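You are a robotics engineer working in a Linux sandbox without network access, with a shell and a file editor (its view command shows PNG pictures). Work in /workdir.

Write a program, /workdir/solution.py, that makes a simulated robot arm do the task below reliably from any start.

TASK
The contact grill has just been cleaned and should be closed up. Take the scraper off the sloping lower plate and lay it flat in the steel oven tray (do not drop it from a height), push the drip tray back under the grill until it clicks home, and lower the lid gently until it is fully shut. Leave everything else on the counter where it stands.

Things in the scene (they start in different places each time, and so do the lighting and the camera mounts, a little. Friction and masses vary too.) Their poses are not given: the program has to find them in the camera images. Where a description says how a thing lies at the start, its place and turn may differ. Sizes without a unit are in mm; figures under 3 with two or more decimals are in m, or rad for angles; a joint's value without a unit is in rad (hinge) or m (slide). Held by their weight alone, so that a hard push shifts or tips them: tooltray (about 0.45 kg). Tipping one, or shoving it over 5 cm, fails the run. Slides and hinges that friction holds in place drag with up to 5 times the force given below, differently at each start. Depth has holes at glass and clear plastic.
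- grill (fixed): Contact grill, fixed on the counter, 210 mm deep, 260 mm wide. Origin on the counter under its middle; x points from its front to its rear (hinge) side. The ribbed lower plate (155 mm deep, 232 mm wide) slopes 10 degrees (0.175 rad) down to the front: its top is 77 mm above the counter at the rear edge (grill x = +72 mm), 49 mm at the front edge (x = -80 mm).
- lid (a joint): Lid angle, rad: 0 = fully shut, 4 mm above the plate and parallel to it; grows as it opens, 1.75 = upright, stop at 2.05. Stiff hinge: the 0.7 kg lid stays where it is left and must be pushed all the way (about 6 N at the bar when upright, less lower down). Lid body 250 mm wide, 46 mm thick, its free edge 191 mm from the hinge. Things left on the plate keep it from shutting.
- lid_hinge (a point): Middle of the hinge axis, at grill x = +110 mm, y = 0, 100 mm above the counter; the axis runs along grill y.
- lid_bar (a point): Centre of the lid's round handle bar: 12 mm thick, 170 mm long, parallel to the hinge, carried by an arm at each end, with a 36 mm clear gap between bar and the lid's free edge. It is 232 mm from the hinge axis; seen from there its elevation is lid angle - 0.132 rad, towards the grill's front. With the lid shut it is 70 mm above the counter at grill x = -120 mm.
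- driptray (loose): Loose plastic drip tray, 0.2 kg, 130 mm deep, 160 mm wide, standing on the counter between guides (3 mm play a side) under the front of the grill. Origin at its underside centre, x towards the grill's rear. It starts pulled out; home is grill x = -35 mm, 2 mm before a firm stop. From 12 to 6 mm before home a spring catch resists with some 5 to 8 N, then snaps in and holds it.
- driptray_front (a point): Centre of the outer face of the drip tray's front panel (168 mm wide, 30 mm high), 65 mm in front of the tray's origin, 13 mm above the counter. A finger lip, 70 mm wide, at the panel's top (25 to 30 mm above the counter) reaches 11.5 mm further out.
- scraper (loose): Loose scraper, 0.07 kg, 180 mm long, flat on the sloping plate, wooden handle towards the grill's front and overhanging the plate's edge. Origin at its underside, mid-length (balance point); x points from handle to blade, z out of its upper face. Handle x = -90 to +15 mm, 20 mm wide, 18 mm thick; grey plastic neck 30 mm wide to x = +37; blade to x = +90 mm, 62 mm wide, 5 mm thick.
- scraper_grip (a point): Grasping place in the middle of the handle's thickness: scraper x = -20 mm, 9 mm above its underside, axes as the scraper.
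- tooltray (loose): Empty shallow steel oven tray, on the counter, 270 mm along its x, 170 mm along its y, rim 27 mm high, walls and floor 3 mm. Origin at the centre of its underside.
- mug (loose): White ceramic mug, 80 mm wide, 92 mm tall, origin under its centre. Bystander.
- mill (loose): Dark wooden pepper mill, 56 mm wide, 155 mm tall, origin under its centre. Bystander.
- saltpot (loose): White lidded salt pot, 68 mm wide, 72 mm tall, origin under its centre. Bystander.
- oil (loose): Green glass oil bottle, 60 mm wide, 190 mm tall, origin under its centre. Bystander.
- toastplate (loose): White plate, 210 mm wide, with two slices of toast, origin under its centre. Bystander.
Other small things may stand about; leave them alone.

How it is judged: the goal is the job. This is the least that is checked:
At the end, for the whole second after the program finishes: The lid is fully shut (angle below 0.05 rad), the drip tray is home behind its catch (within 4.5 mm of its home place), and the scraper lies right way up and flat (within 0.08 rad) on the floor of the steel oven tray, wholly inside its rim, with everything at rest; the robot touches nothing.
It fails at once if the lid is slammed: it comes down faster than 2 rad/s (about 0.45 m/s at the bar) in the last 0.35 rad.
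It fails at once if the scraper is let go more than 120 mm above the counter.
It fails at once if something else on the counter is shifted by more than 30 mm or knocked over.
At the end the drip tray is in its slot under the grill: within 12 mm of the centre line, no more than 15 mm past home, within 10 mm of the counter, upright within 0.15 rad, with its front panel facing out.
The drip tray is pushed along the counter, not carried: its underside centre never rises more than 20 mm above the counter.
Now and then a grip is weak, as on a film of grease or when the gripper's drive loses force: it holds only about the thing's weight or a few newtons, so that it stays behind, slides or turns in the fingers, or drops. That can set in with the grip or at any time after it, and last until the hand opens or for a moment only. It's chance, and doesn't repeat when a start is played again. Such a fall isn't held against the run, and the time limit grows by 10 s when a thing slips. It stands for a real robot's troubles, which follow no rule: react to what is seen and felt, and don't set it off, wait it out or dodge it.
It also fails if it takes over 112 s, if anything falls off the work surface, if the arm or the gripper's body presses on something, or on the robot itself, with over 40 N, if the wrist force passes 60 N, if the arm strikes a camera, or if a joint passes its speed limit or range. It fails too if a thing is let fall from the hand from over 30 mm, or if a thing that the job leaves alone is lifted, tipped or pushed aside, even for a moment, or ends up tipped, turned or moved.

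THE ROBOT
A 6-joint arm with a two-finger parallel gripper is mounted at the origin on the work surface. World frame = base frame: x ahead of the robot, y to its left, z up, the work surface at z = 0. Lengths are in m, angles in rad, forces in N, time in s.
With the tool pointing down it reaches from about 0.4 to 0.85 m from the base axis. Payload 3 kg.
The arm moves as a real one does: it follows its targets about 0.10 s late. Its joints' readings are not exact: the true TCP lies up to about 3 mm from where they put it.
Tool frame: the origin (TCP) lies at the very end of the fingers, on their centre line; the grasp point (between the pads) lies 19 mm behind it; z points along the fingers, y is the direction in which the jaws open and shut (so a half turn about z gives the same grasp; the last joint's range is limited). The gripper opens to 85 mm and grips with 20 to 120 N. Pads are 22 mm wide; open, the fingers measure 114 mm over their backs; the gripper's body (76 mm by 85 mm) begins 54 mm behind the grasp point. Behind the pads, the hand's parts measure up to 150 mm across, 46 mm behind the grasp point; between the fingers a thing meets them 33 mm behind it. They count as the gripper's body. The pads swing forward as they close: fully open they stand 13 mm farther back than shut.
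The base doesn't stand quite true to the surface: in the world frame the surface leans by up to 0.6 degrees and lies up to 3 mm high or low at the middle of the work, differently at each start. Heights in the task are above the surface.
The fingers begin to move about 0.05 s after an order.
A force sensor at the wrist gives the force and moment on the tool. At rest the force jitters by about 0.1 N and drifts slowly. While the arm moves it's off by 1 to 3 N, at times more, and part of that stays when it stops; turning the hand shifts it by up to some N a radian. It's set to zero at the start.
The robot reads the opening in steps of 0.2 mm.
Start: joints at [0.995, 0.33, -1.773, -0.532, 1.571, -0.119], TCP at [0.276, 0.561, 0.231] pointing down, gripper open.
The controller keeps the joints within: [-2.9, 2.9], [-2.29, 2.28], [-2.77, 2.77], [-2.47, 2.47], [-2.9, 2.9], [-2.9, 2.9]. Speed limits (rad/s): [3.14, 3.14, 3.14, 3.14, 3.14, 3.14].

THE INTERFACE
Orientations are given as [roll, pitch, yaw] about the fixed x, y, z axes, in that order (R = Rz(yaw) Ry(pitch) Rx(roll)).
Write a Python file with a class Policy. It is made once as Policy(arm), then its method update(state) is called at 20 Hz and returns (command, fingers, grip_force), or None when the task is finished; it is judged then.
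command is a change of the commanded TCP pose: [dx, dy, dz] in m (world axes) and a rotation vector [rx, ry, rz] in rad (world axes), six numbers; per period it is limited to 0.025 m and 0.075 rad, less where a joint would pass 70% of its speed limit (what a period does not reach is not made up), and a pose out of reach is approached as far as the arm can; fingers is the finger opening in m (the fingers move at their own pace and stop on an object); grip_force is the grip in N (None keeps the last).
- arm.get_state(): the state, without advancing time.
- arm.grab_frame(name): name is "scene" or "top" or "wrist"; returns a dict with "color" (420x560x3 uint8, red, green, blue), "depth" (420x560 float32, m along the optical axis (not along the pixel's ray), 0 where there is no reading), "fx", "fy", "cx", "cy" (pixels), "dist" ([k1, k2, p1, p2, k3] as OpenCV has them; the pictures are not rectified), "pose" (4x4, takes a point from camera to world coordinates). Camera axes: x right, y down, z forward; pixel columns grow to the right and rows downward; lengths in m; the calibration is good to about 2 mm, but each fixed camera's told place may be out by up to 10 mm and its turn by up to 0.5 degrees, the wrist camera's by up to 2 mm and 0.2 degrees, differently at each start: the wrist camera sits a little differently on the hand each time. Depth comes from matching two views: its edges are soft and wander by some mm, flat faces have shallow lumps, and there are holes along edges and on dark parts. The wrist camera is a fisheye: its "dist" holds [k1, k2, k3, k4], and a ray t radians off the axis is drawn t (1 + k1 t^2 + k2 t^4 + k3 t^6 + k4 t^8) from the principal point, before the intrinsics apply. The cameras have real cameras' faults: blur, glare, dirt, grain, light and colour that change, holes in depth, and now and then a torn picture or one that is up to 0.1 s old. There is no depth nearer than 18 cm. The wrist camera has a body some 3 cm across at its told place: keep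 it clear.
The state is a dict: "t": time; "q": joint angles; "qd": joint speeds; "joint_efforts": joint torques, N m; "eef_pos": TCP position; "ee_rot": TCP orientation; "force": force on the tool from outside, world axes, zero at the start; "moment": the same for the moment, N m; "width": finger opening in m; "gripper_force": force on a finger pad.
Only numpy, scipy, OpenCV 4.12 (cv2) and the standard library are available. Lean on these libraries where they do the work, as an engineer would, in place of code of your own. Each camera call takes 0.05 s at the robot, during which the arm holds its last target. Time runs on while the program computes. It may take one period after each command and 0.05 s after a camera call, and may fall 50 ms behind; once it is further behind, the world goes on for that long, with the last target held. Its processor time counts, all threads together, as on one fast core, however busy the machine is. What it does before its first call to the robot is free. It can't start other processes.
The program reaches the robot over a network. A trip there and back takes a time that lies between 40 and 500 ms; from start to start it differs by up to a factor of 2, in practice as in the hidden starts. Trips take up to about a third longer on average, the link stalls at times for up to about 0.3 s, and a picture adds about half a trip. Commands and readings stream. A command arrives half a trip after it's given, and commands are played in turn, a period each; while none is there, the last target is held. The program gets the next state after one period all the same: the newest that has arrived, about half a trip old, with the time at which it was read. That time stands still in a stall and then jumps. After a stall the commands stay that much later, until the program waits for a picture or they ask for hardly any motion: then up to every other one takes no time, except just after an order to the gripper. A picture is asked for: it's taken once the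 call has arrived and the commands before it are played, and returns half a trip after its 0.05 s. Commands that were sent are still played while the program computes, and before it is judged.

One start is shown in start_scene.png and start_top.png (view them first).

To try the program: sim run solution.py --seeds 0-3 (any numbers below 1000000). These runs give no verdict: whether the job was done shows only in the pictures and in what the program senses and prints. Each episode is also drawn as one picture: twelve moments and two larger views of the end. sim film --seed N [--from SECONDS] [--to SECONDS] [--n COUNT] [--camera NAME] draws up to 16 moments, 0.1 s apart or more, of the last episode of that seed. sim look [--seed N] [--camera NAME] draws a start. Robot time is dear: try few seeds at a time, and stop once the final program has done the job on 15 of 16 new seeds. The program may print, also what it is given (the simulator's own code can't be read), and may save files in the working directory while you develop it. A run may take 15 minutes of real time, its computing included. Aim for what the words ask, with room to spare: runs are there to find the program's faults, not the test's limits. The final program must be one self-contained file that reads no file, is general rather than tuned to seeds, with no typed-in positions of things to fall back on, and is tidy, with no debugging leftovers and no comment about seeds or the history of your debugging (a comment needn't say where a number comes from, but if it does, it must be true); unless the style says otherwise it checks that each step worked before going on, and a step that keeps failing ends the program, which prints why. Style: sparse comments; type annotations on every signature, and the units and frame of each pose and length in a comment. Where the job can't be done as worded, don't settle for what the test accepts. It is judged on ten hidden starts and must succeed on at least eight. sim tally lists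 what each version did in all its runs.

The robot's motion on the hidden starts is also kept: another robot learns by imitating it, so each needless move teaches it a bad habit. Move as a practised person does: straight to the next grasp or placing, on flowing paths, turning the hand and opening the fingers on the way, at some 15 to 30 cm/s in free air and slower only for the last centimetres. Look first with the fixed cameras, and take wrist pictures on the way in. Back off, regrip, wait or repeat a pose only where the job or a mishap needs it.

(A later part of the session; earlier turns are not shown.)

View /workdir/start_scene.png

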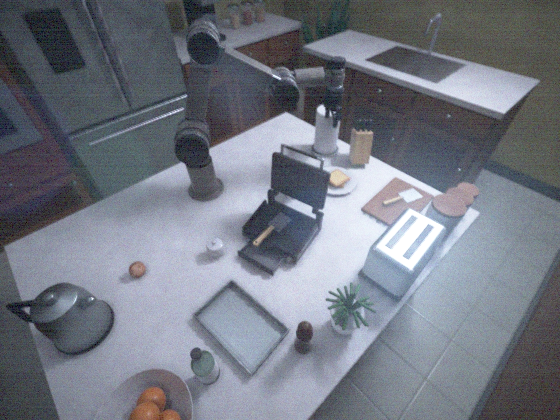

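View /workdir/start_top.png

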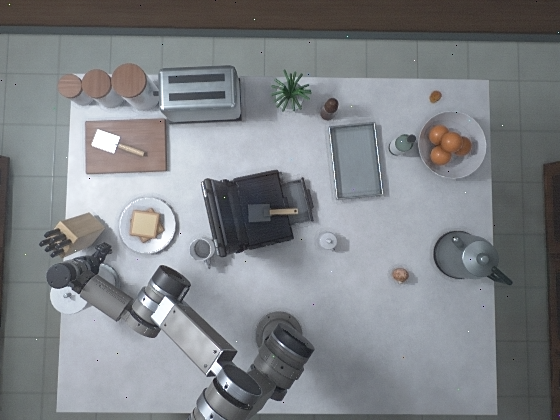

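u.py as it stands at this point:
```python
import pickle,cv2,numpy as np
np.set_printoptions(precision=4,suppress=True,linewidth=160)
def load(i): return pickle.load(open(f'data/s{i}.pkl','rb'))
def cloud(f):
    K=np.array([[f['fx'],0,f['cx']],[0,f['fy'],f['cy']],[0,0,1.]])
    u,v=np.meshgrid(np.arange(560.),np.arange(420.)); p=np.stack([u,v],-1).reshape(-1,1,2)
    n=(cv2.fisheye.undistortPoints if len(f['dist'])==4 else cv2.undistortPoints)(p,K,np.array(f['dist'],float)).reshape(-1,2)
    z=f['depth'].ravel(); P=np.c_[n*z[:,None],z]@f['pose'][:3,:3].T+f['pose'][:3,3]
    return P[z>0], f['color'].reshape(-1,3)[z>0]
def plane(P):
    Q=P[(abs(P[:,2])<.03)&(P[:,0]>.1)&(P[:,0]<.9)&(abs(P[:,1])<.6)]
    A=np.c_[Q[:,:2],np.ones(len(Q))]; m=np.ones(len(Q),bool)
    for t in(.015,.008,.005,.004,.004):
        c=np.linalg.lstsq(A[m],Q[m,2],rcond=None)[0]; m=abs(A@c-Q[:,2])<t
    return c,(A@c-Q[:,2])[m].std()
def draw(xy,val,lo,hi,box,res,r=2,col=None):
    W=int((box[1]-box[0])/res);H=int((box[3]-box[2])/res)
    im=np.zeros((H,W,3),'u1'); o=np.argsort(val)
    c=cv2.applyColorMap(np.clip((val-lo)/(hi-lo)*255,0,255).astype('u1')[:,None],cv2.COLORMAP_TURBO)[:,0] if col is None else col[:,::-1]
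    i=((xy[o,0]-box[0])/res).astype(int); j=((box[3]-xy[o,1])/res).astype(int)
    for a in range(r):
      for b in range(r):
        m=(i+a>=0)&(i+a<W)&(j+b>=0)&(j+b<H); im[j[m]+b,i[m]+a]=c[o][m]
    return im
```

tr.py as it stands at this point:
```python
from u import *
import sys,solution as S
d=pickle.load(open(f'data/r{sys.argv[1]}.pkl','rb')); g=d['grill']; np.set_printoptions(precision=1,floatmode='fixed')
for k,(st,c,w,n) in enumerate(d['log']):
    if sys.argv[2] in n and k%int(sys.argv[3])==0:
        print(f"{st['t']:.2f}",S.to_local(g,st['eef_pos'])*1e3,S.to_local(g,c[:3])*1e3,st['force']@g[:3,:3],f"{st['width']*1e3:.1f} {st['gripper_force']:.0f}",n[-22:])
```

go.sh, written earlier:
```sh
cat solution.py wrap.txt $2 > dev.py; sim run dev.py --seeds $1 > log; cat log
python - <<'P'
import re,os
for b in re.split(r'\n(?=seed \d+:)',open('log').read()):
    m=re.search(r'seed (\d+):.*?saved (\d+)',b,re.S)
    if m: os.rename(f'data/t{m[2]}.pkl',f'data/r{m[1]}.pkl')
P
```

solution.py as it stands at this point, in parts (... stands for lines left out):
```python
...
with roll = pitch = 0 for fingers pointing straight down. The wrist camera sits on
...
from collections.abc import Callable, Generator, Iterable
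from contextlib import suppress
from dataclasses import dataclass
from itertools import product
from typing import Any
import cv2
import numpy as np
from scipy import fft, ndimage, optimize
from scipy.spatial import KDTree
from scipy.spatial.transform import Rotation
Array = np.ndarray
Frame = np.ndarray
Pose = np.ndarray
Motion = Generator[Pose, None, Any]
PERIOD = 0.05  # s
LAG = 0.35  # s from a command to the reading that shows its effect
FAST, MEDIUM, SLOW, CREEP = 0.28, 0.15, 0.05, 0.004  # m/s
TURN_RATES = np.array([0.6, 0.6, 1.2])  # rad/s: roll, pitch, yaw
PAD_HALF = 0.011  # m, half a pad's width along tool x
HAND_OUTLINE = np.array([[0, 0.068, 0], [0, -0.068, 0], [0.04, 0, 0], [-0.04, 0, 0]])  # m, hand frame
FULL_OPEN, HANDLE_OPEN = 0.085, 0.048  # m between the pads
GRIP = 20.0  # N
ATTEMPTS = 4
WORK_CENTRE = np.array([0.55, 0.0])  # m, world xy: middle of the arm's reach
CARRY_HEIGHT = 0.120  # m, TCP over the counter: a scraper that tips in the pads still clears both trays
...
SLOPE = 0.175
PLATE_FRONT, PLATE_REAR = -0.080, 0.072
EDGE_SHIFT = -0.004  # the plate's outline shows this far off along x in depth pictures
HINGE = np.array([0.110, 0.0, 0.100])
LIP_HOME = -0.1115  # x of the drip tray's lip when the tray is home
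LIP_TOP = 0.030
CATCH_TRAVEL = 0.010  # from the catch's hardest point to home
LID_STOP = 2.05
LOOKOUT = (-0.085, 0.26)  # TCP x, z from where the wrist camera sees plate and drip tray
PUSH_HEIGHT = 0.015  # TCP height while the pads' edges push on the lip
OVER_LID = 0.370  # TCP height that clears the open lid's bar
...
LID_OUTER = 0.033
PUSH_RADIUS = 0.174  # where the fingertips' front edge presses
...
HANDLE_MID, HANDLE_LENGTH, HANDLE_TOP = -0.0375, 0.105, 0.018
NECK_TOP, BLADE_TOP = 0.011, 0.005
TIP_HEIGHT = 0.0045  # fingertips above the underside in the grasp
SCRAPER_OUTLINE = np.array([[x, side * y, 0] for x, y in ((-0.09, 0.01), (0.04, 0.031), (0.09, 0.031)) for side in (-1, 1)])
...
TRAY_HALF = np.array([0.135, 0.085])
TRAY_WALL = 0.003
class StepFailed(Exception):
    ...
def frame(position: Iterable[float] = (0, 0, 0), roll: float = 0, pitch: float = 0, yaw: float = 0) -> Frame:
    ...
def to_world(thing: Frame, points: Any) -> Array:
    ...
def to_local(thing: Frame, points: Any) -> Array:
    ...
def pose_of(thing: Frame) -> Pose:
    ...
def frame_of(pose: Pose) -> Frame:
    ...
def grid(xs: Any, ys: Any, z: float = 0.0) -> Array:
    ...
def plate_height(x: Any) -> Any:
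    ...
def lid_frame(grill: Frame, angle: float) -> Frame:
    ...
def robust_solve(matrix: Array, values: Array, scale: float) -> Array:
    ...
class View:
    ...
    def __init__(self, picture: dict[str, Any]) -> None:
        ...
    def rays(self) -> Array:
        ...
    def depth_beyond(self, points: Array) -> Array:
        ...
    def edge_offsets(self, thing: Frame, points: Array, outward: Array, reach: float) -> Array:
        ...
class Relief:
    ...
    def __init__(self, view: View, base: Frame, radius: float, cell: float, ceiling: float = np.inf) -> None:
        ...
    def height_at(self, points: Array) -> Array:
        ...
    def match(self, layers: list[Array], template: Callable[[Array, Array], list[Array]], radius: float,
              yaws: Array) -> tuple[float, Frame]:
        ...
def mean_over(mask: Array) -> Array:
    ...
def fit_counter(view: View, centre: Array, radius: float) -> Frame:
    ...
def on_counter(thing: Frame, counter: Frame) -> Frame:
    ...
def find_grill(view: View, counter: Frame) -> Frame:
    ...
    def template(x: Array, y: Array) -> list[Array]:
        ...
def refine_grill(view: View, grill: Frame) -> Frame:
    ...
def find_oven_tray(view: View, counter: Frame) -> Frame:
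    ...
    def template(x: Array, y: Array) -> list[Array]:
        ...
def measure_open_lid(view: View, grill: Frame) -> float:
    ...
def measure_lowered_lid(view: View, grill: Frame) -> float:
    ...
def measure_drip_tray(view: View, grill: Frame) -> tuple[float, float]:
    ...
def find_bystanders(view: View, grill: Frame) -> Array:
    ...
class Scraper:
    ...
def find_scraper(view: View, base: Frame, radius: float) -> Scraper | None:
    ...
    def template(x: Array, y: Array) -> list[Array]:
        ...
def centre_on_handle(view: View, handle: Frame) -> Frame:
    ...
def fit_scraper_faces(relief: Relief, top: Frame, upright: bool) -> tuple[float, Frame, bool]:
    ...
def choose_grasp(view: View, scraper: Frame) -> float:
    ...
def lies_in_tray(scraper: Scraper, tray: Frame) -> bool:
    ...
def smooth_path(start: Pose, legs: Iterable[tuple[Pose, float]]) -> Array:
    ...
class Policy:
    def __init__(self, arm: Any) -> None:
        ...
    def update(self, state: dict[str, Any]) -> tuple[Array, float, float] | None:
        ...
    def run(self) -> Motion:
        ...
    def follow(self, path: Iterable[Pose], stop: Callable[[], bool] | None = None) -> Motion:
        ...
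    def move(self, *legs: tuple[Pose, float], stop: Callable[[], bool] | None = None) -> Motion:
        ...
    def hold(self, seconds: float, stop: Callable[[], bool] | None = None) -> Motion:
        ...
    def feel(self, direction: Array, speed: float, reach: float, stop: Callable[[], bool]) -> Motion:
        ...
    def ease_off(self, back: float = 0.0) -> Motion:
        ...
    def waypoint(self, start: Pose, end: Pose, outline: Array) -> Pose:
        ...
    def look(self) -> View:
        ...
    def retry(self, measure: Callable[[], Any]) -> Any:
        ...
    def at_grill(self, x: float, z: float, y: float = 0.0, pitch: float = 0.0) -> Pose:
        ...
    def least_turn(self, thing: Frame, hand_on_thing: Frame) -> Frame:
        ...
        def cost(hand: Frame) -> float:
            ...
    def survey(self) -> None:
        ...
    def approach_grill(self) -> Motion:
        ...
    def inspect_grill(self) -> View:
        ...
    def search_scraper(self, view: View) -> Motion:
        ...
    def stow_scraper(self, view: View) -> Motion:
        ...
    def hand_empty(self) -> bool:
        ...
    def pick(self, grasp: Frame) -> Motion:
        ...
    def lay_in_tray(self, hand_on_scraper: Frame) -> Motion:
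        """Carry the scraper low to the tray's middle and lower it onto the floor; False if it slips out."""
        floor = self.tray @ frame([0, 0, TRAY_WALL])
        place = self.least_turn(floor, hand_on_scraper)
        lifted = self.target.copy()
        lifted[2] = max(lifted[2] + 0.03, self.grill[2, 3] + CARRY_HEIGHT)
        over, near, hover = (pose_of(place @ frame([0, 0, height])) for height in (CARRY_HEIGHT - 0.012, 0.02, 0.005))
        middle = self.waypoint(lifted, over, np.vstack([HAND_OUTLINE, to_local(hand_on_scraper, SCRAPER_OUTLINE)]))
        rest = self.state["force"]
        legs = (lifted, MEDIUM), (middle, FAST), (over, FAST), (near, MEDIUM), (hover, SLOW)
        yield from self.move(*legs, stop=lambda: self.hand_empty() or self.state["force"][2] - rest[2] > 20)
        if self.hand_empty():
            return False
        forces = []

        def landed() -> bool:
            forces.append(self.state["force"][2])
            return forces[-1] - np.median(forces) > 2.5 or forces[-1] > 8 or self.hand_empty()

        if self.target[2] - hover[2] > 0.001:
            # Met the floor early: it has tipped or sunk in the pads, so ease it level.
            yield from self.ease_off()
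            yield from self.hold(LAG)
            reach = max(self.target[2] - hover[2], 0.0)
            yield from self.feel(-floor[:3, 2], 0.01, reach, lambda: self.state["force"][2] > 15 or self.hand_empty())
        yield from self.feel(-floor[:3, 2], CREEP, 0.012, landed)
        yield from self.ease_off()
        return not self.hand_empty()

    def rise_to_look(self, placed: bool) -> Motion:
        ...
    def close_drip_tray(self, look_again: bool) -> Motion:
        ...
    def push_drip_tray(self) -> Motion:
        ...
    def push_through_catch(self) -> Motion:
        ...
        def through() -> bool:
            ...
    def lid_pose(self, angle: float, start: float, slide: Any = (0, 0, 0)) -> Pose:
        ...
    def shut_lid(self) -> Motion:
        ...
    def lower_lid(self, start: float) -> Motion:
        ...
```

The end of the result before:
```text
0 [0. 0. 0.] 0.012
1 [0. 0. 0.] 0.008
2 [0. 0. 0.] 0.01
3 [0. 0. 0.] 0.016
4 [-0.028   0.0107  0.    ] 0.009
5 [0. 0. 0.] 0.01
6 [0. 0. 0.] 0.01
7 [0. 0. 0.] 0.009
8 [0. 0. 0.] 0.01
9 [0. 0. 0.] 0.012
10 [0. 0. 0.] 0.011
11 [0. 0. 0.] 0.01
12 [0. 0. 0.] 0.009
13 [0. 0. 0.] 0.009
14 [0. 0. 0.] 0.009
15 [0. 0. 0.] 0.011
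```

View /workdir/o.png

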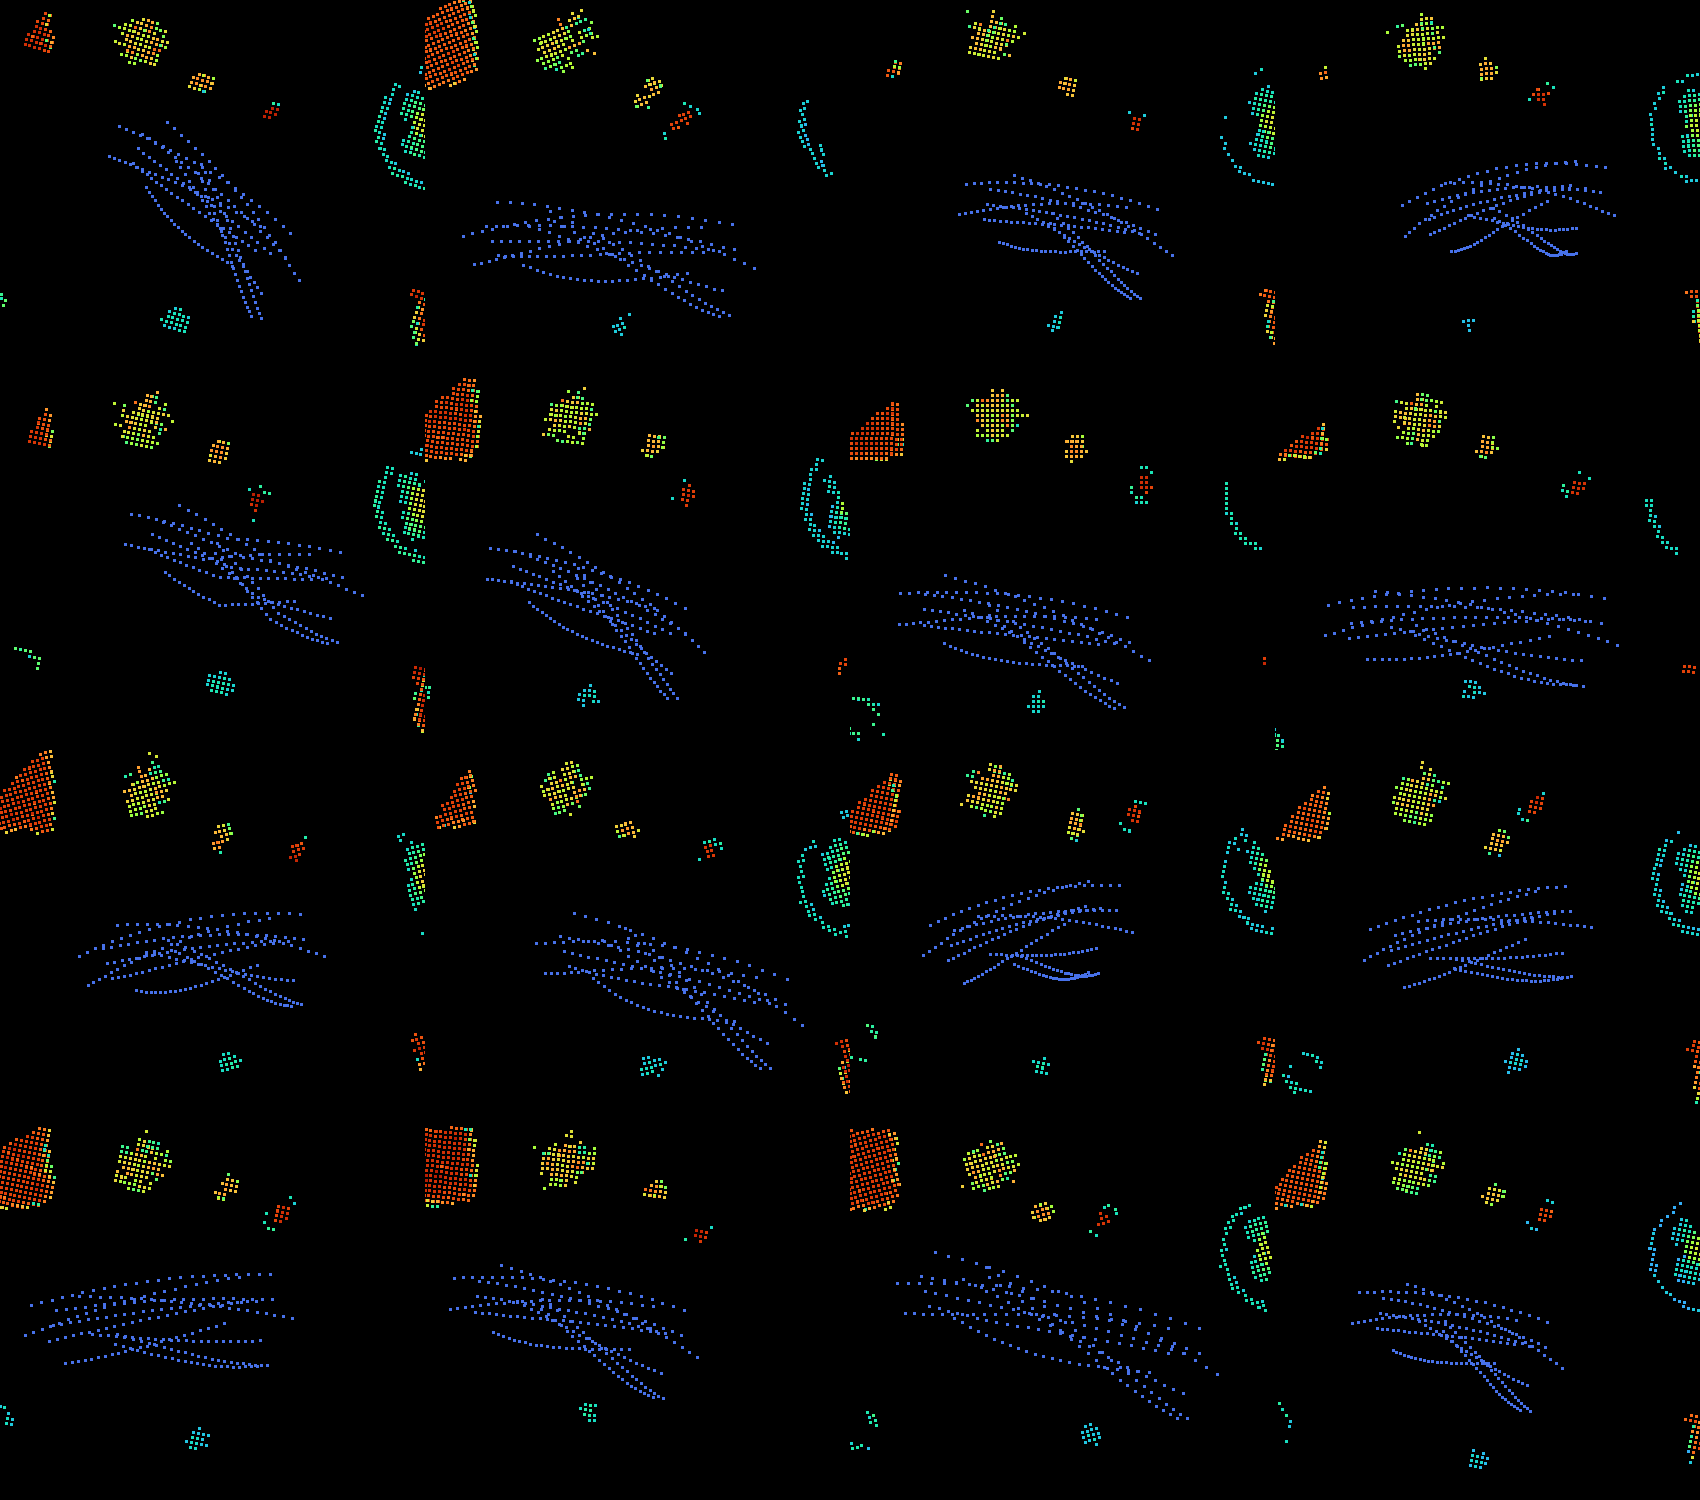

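```bash
cd /workdir; cat > sm.py <<'E'
from u import *
import sys,solution as S
for s in sys.argv[1:]:
    d=pickle.load(open(f'data/r{s}.pkl','rb')); g=d['grill']; L=d['log']
    F=np.array([np.linalg.norm(l[0]['force']) for l in L]); N=[l[3] for l in L]; X=np.array([S.to_local(g,l[0]['eef_pos']) for l in L])*1e3
    def m(*k): return np.array([any(a in n for a in k) for n in N])
    o=f"{s}: T {L[-1][0]['t']:.1f}"
    for nm,k in(('pick',['pick']),('place',['lay_in','rise']),('drip',['drip']),('lid',['shut_lid'])):
        if m(*k).any(): o+=f" {nm} {F[m(*k)].max():.0f}N"
    f=m('lay_in_tray/ease'); 
    if f.any(): o+=f" placez {X[f][-1,2]-7.5:.1f}"
    f=m('through')
    if f.any(): o+=f" catch {X[f][F[f].argmax(),0]:.1f} end {X[f][-1,0]:.1f}"
    f=m('lower_lid')
    if f.any():
        k=np.where(f)[0]; o+=f" arc {F[f][:-15].max():.0f}N lidz {X[f][-1,2]-104.3:.1f} touch@{(F[f]>3.5).argmax()}"
    print(o, S.pose_of(g)[[0,1,5]])
E
bash go.sh 1,4,7,13 | grep -v "drawn\|saved"; python sm.py 1 4 7 13
```

```text
seed 1: ran (28.27 s, 0.22 s of it while the program computed)
  peaks (forces smoothed over 0.04 s; joint_speed as a share of its limit): {'wrist_N': 31.04, 'joint_speed': 0.33}
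  printed:
    in tray True [ 0.0007  0.0014  0.0052 -0.0024 -0.0028 -0.0013] True -0.004
    lid 0.0013
    Done: scraper in the oven tray, drip tray home, lid shut.
seed 4: ran (27.47 s, 0.23 s of it while the program computed)
  peaks (forces smoothed over 0.04 s; joint_speed as a share of its limit): {'wrist_N': 22.44, 'joint_speed': 0.29}
  printed:
    in tray True [ 0.0003  0.0015  0.0038  0.0015 -0.001   0.0056] True -0.004
    lid 0.001
    Done: scraper in the oven tray, drip tray home, lid shut.
seed 7: ran (27.86 s, 0.22 s of it while the program computed)
  peaks (forces smoothed over 0.04 s; joint_speed as a share of its limit): {'wrist_N': 21.4, 'joint_speed': 0.48}
  printed:
    in tray True [ 0.0016  0.0005  0.0044 -0.003   0.0002 -0.0273] True -0.004
    lid 0.0006
    Done: scraper in the oven tray, drip tray home, lid shut.
seed 13: ran (28.54 s, 0.23 s of it while the program computed)
  peaks (forces smoothed over 0.04 s; joint_speed as a share of its limit): {'wrist_N': 30.45, 'joint_speed': 0.3}
  printed:
    in tray True [ 0.0019 -0.001   0.0056 -0.0002 -0.0025 -0.0118] True -0.004
    lid 0.0048
    Done: scraper in the oven tray, drip tray home, lid shut.
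4 run
1: T 26.4 pick 2N place 19N drip 8N lid 31N placez 2.8 catch -132.9 end -123.5 arc 10N lidz -0.3 touch@15 [0.4489 0.1056 1.9872]
4: T 25.7 pick 3N place 14N drip 6N lid 23N placez 1.6 catch -133.8 end -123.3 arc 12N lidz 0.7 touch@13 [ 0.6122 -0.0412  1.3745]
7: T 26.2 pick 1N place 11N drip 8N lid 23N placez 1.9 catch -133.4 end -122.4 arc 13N lidz -0.8 touch@12 [0.4339 0.1049 1.4822]
13: T 26.6 pick 2N place 21N drip 6N lid 31N placez 2.8 catch -133.8 end -124.3 arc 10N lidz -0.6 touch@15 [0.5747 0.1525 1.5061]
```

```bash
cd /workdir; sed -i 's/(CARRY_HEIGHT - 0.012, 0.02, 0.005)/(CARRY_HEIGHT - 0.012, 0.02, 0.006)/' solution.py
cat > inj.txt <<'E'
_Q=Policy
class Policy(_Q):
    n=0
    def pick(s,grasp):
        s.n+=1
        if s.n==1 and MODE.startswith('tilt'):
            a=.6 if MODE=='tilt' else -.5
            r=yield from super().pick(grasp@frame([0,0,.005])@frame(pitch=a)); return r
        return (yield from super().pick(grasp))
    def lay_in_tray(s,h):
        if s.n>1 or MODE.startswith('tilt'): return (yield from super().lay_in_tray(h))
        up=s.target.copy(); up[2]=.12
        if MODE=='rim': T=s.tray@frame([0.02,.07,.036],yaw=.9)
        if MODE=='drip': T=s.grill@frame([s.lip+.02,0.01,.042],yaw=-1.3)
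        P=pose_of(T); o=P.copy(); o[2]=.11
        yield from s.move((up,.15),(o,.25),(P,.08)); yield from s.hold(.3)
        s.fingers=.048; yield from s.hold(.5)
        yield from s.move((o,.15),(o+[0,-.05,0,0,0,0],.2))
        return False
E
i=0; for m in rim:2 drip:9 tilt:3 tiltb:5; do (cat inj.txt; echo "MODE='${m%:*}'") > i.txt; echo == $m; bash go.sh ${m#*:} i.txt | grep -v "saved\|printed"; python sm.py ${m#*:}; done
```

```text
== rim:2
seed 2: ran (40.04 s, 0.17 s of it while the program computed)
  peaks (forces smoothed over 0.04 s; joint_speed as a share of its limit): {'wrist_N': 28.45, 'joint_speed': 0.32}
    in tray False [ 0.0233  0.0594  0.0213  0.1855 -0.1876  0.7876] True -0.004
    The scraper is not flat in the oven tray yet; taking it again.
    in tray True [-0.0002  0.      0.003   0.0004 -0.0011 -0.003 ] True -0.004
    lid 0.0018
    Done: scraper in the oven tray, drip tray home, lid shut.
seed 2 drawn, picture: /workdir/pics/film_32_2.png
1 run
2: T 38.1 pick 2N place 18N drip 6N lid 29N placez 1.4 catch -132.4 end -122.3 arc 11N lidz 0.5 touch@15 [ 0.5124 -0.0156  1.3817]
== drip:9
seed 9: ran (40.73 s, 0.33 s of it while the program computed)
  peaks (forces smoothed over 0.04 s; joint_speed as a share of its limit): {'wrist_N': 20.43, 'joint_speed': 0.42}
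    in tray False [ 0.1318  0.2573  0.0297 -0.1184  0.029   0.6296] True -0.004
    The scraper is not flat in the oven tray yet; taking it again.
    in tray True [ 0.0009 -0.0006  0.0053 -0.0071 -0.0045 -0.0005] True -0.004
    lid -0.0049
    Done: scraper in the oven tray, drip tray home, lid shut.
seed 9 drawn, picture: /workdir/pics/film_33_9.png
1 run
9: T 39.0 pick 2N place 15N drip 6N lid 21N placez 3.3 catch -133.3 end -122.8 arc 10N lidz -2.8 touch@13 [ 0.5097 -0.022   1.8602]
== tilt:3
seed 3: ran (31.09 s, 0.17 s of it while the program computed)
  peaks (forces smoothed over 0.04 s; joint_speed as a share of its limit): {'wrist_N': 28.1, 'joint_speed': 0.64}
    in tray True [-0.0006  0.0013  0.0022  0.0082  0.0021  0.0029] True -0.004
    lid 0.0009
    Done: scraper in the oven tray, drip tray home, lid shut.
seed 3 drawn, picture: /workdir/pics/film_34_3.png
1 run
3: T 29.2 pick 3N place 9N drip 6N lid 29N placez -0.7 catch -132.6 end -123.5 arc 10N lidz -1.3 touch@14 [ 0.4927 -0.0365  1.7284]
== tiltb:5
seed 5: ran (27.99 s, 0.07 s of it while the program computed)
  peaks (forces smoothed over 0.04 s; joint_speed as a share of its limit): {'wrist_N': 18.23, 'joint_speed': 0.35}
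    in tray True [ 0.0055 -0.0002  0.0038  0.0035 -0.0023 -0.0069] True -0.004
    lid -0.0004
    Done: scraper in the oven tray, drip tray home, lid shut.
seed 5 drawn, picture: /workdir/pics/film_35_5.png
1 run
5: T 26.4 pick 3N place 15N drip 6N lid 19N placez 3.3 catch -134.9 end -124.3 arc 11N lidz -0.4 touch@12 [0.5479 0.0923 1.5176]
```

View /workdir/pics/film_34_3.png

```bash
cd /workdir; python tr.py 3 lay_in 3 | tail -n 32; python - <<'E'
from u import *
d=pickle.load(open('data/r3.pkl','rb')); q=np.array([l[0]['q'] for l in d['log']]);qd=np.array([l[0]['qd'] for l in d['log']]); k=abs(qd).max(1).argmax(); print(q.min(0),q.max(0),d['log'][k][0]['t'],d['log'][k][3],q[k],qd[k])
d=pickle.load(open('data/r7.pkl','rb')); q=np.array([l[0]['q'] for l in d['log']]);qd=np.array([l[0]['qd'] for l in d['log']]); k=abs(qd).max(1).argmax(); print(q.min(0),q.max(0),d['log'][k][0]['t'],d['log'][k][3],q[k],qd[k])
E
```

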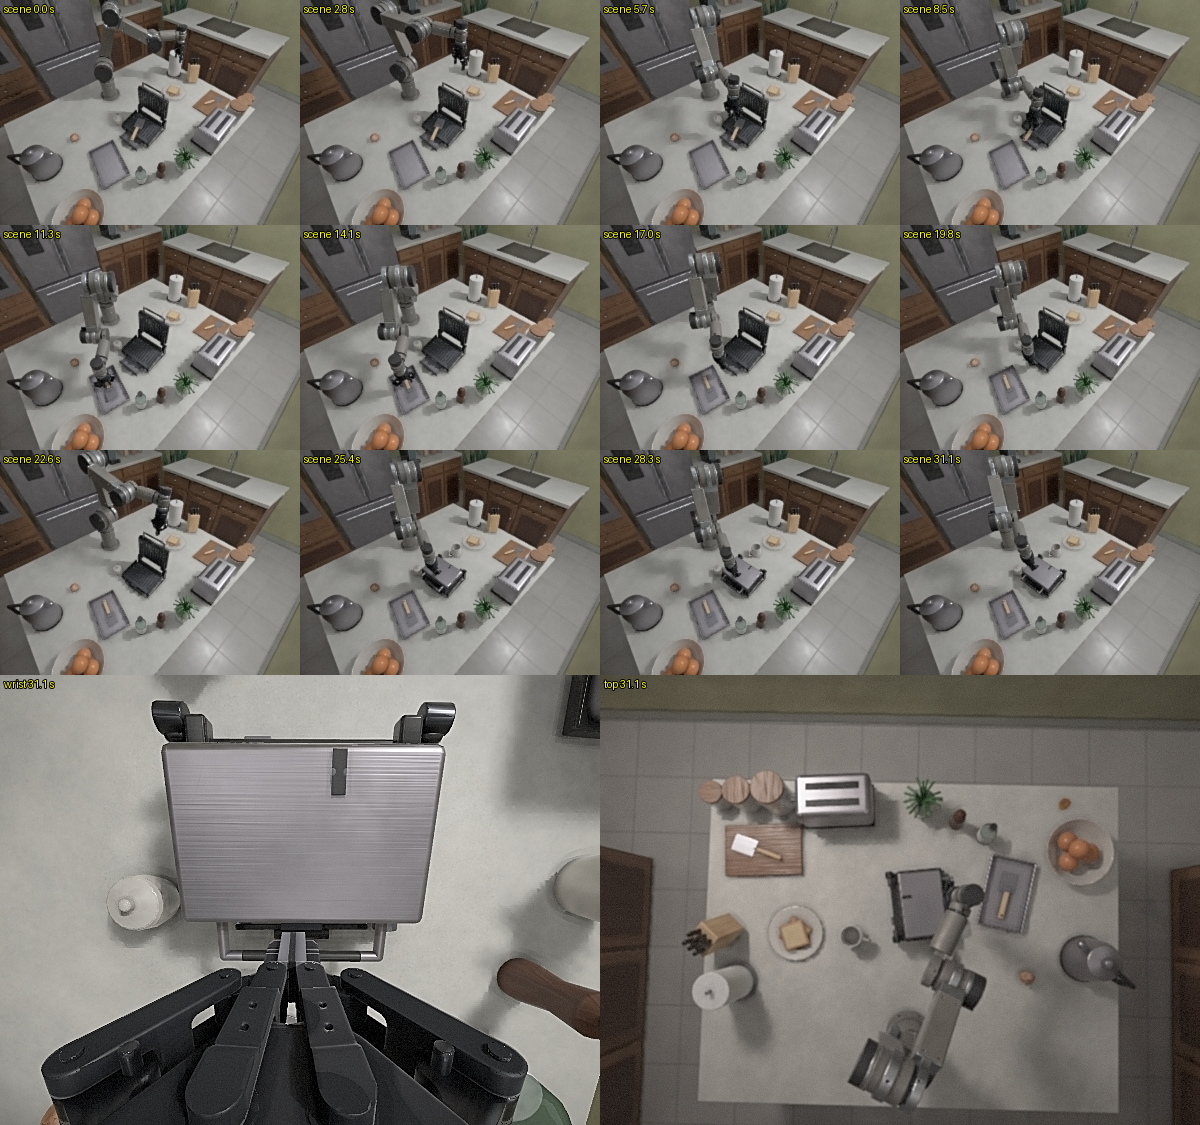

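```text
8.40 [-82.6   6.8 117.7] [-149.5    8.6  118.4] [-1.1  0.9 -0.4] 23.5 20 ay_in_tray/move/follow
8.53 [-101.7    7.7  117.6] [-170.1    9.1  118.1] [-0.4  0.1 -1.2] 23.5 20 ay_in_tray/move/follow
8.69 [-124.0    8.5  117.3] [-190.7    9.6  117.7] [ 0.4 -0.1 -0.7] 23.5 20 ay_in_tray/move/follow
8.86 [-146.9    9.0  116.8] [-211.4   10.1  117.4] [-0.0  0.3 -1.5] 23.5 20 ay_in_tray/move/follow
9.01 [-167.5    9.4  116.5] [-232.0   10.6  117.1] [-0.6 -0.7 -1.7] 23.5 20 ay_in_tray/move/follow
9.13 [-185.1    9.2  118.9] [-252.6   11.1  116.7] [-0.2 -0.1 -2.1] 23.5 20 ay_in_tray/move/follow
9.30 [-208.5    9.2  120.6] [-273.2   11.6  116.4] [-0.6  0.4 -0.2] 23.5 20 ay_in_tray/move/follow
9.45 [-229.1    9.8  120.3] [-293.8   12.0  116.0] [-0.6  0.8 -0.4] 23.5 20 ay_in_tray/move/follow
9.58 [-247.5   10.2  120.0] [-312.9   12.5  114.1] [-0.6  0.5 -0.1] 23.5 20 ay_in_tray/move/follow
9.75 [-270.4   10.8  119.7] [-323.2   12.7  102.6] [-0.3 -0.6 -0.6] 23.5 20 ay_in_tray/move/follow
9.90 [-289.9   12.4  117.9] [-324.6   12.8   81.7] [-1.0 -0.0 -0.2] 23.5 20 ay_in_tray/move/follow
10.05 [-308.9   13.3  115.7] [-324.6   12.8   59.2] [-0.2 -0.1 -1.1] 23.5 20 ay_in_tray/move/follow
10.19 [-320.8   13.8  107.0] [-324.6   12.8   38.1] [-0.7  0.2 -0.5] 23.5 20 ay_in_tray/move/follow
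10.35 [-325.3   12.6   88.1] [-324.6   12.8   23.9] [-0.6  0.5 -1.1] 23.5 20 ay_in_tray/move/follow
10.50 [-327.0   11.5   67.2] [-324.6   12.8   16.6] [-0.4  0.9 -0.0] 23.5 20 ay_in_tray/move/follow
10.64 [-327.0   11.8   46.6] [-324.6   12.8   13.7] [-0.6  0.6 -1.7] 23.3 20 ay_in_tray/move/follow
10.80 [-325.9   12.8   28.3] [-324.6   12.8   13.3] [-0.4  0.6 -1.1] 23.1 20 _tray/lay_in_tray/feel
10.95 [-324.7   13.6   18.3] [-324.6   12.8   12.7] [-0.2  0.1 -1.3] 23.1 20 _tray/lay_in_tray/feel
11.08 [-324.2   14.0   14.2] [-324.6   12.8   12.1] [-0.3 -0.1 -1.4] 23.1 20 _tray/lay_in_tray/feel
11.25 [-324.2   14.1   13.0] [-324.6   12.8   11.5] [-0.3  0.5 -1.3] 23.1 20 _tray/lay_in_tray/feel
11.41 [-324.7   13.3   13.0] [-324.6   12.8   10.9] [-0.4  0.1 -1.1] 23.1 20 _tray/lay_in_tray/feel
11.54 [-324.8   13.2   12.5] [-324.6   12.8   10.3] [-0.5  0.3 -1.1] 23.1 20 _tray/lay_in_tray/feel
11.71 [-324.8   13.1   11.9] [-324.6   12.8    9.7] [-0.2  0.3 -1.0] 23.1 20 _tray/lay_in_tray/feel
11.85 [-324.9   13.1   11.4] [-324.6   12.8    9.1] [-0.4  0.2 -1.2] 23.1 20 _tray/lay_in_tray/feel
12.00 [-324.9   13.2   10.7] [-324.6   12.8    8.5] [-0.3  0.0 -1.1] 23.1 20 _tray/lay_in_tray/feel
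12.16 [-324.9   13.1   10.1] [-324.6   12.8    7.9] [-0.4  0.1 -1.2] 23.1 20 _tray/lay_in_tray/feel
12.30 [-324.9   13.1    9.6] [-324.6   12.8    7.3] [-0.4  0.2 -1.0] 23.1 20 _tray/lay_in_tray/feel
12.45 [-324.9   13.1    9.0] [-324.6   12.8    6.7] [-0.6  0.1 -1.0] 23.1 20 _tray/lay_in_tray/feel
12.59 [-324.9   13.1    8.4] [-324.6   12.8    6.1] [-0.2  0.2 -1.3] 23.1 20 _tray/lay_in_tray/feel
12.76 [-324.5   12.8    7.7] [-324.6   12.8    5.5] [-0.4  0.3 -1.1] 23.1 20 _tray/lay_in_tray/feel
12.89 [-324.2   12.5    7.2] [-324.6   12.8    4.9] [-0.4  0.2 -1.1] 23.1 20 _tray/lay_in_tray/feel
13.05 [-324.4   12.4    6.8] [-324.4   12.4    6.8] [0.2 0.7 1.8] 23.1 21 y/lay_in_tray/ease_off
[-0.7154 -0.3379 -2.5482 -2.114   1.238  -2.2692] [ 0.9949  0.8926 -1.7733 -0.0443  1.73   -0.119 ] 6.0 stow_scraper/pick/pick/move/follow [-0.2021  0.4117 -2.5187 -1.6041  1.3176 -2.1773] [ 0.2791  1.273  -0.3617 -2.0161 -0.3302 -0.2272]
[-0.8596 -0.3895 -2.6105 -1.7293  1.1593 -1.86  ] [ 0.995   0.7502 -1.5246  0.0919  1.7635 -0.119 ] 17.425 shut_lid/move/follow [-0.2301  0.2418 -2.5944 -1.2615  1.5865 -1.7109] [ 0.2453 -1.2625  0.2441  1.4952  0.0015  0.2505]
```

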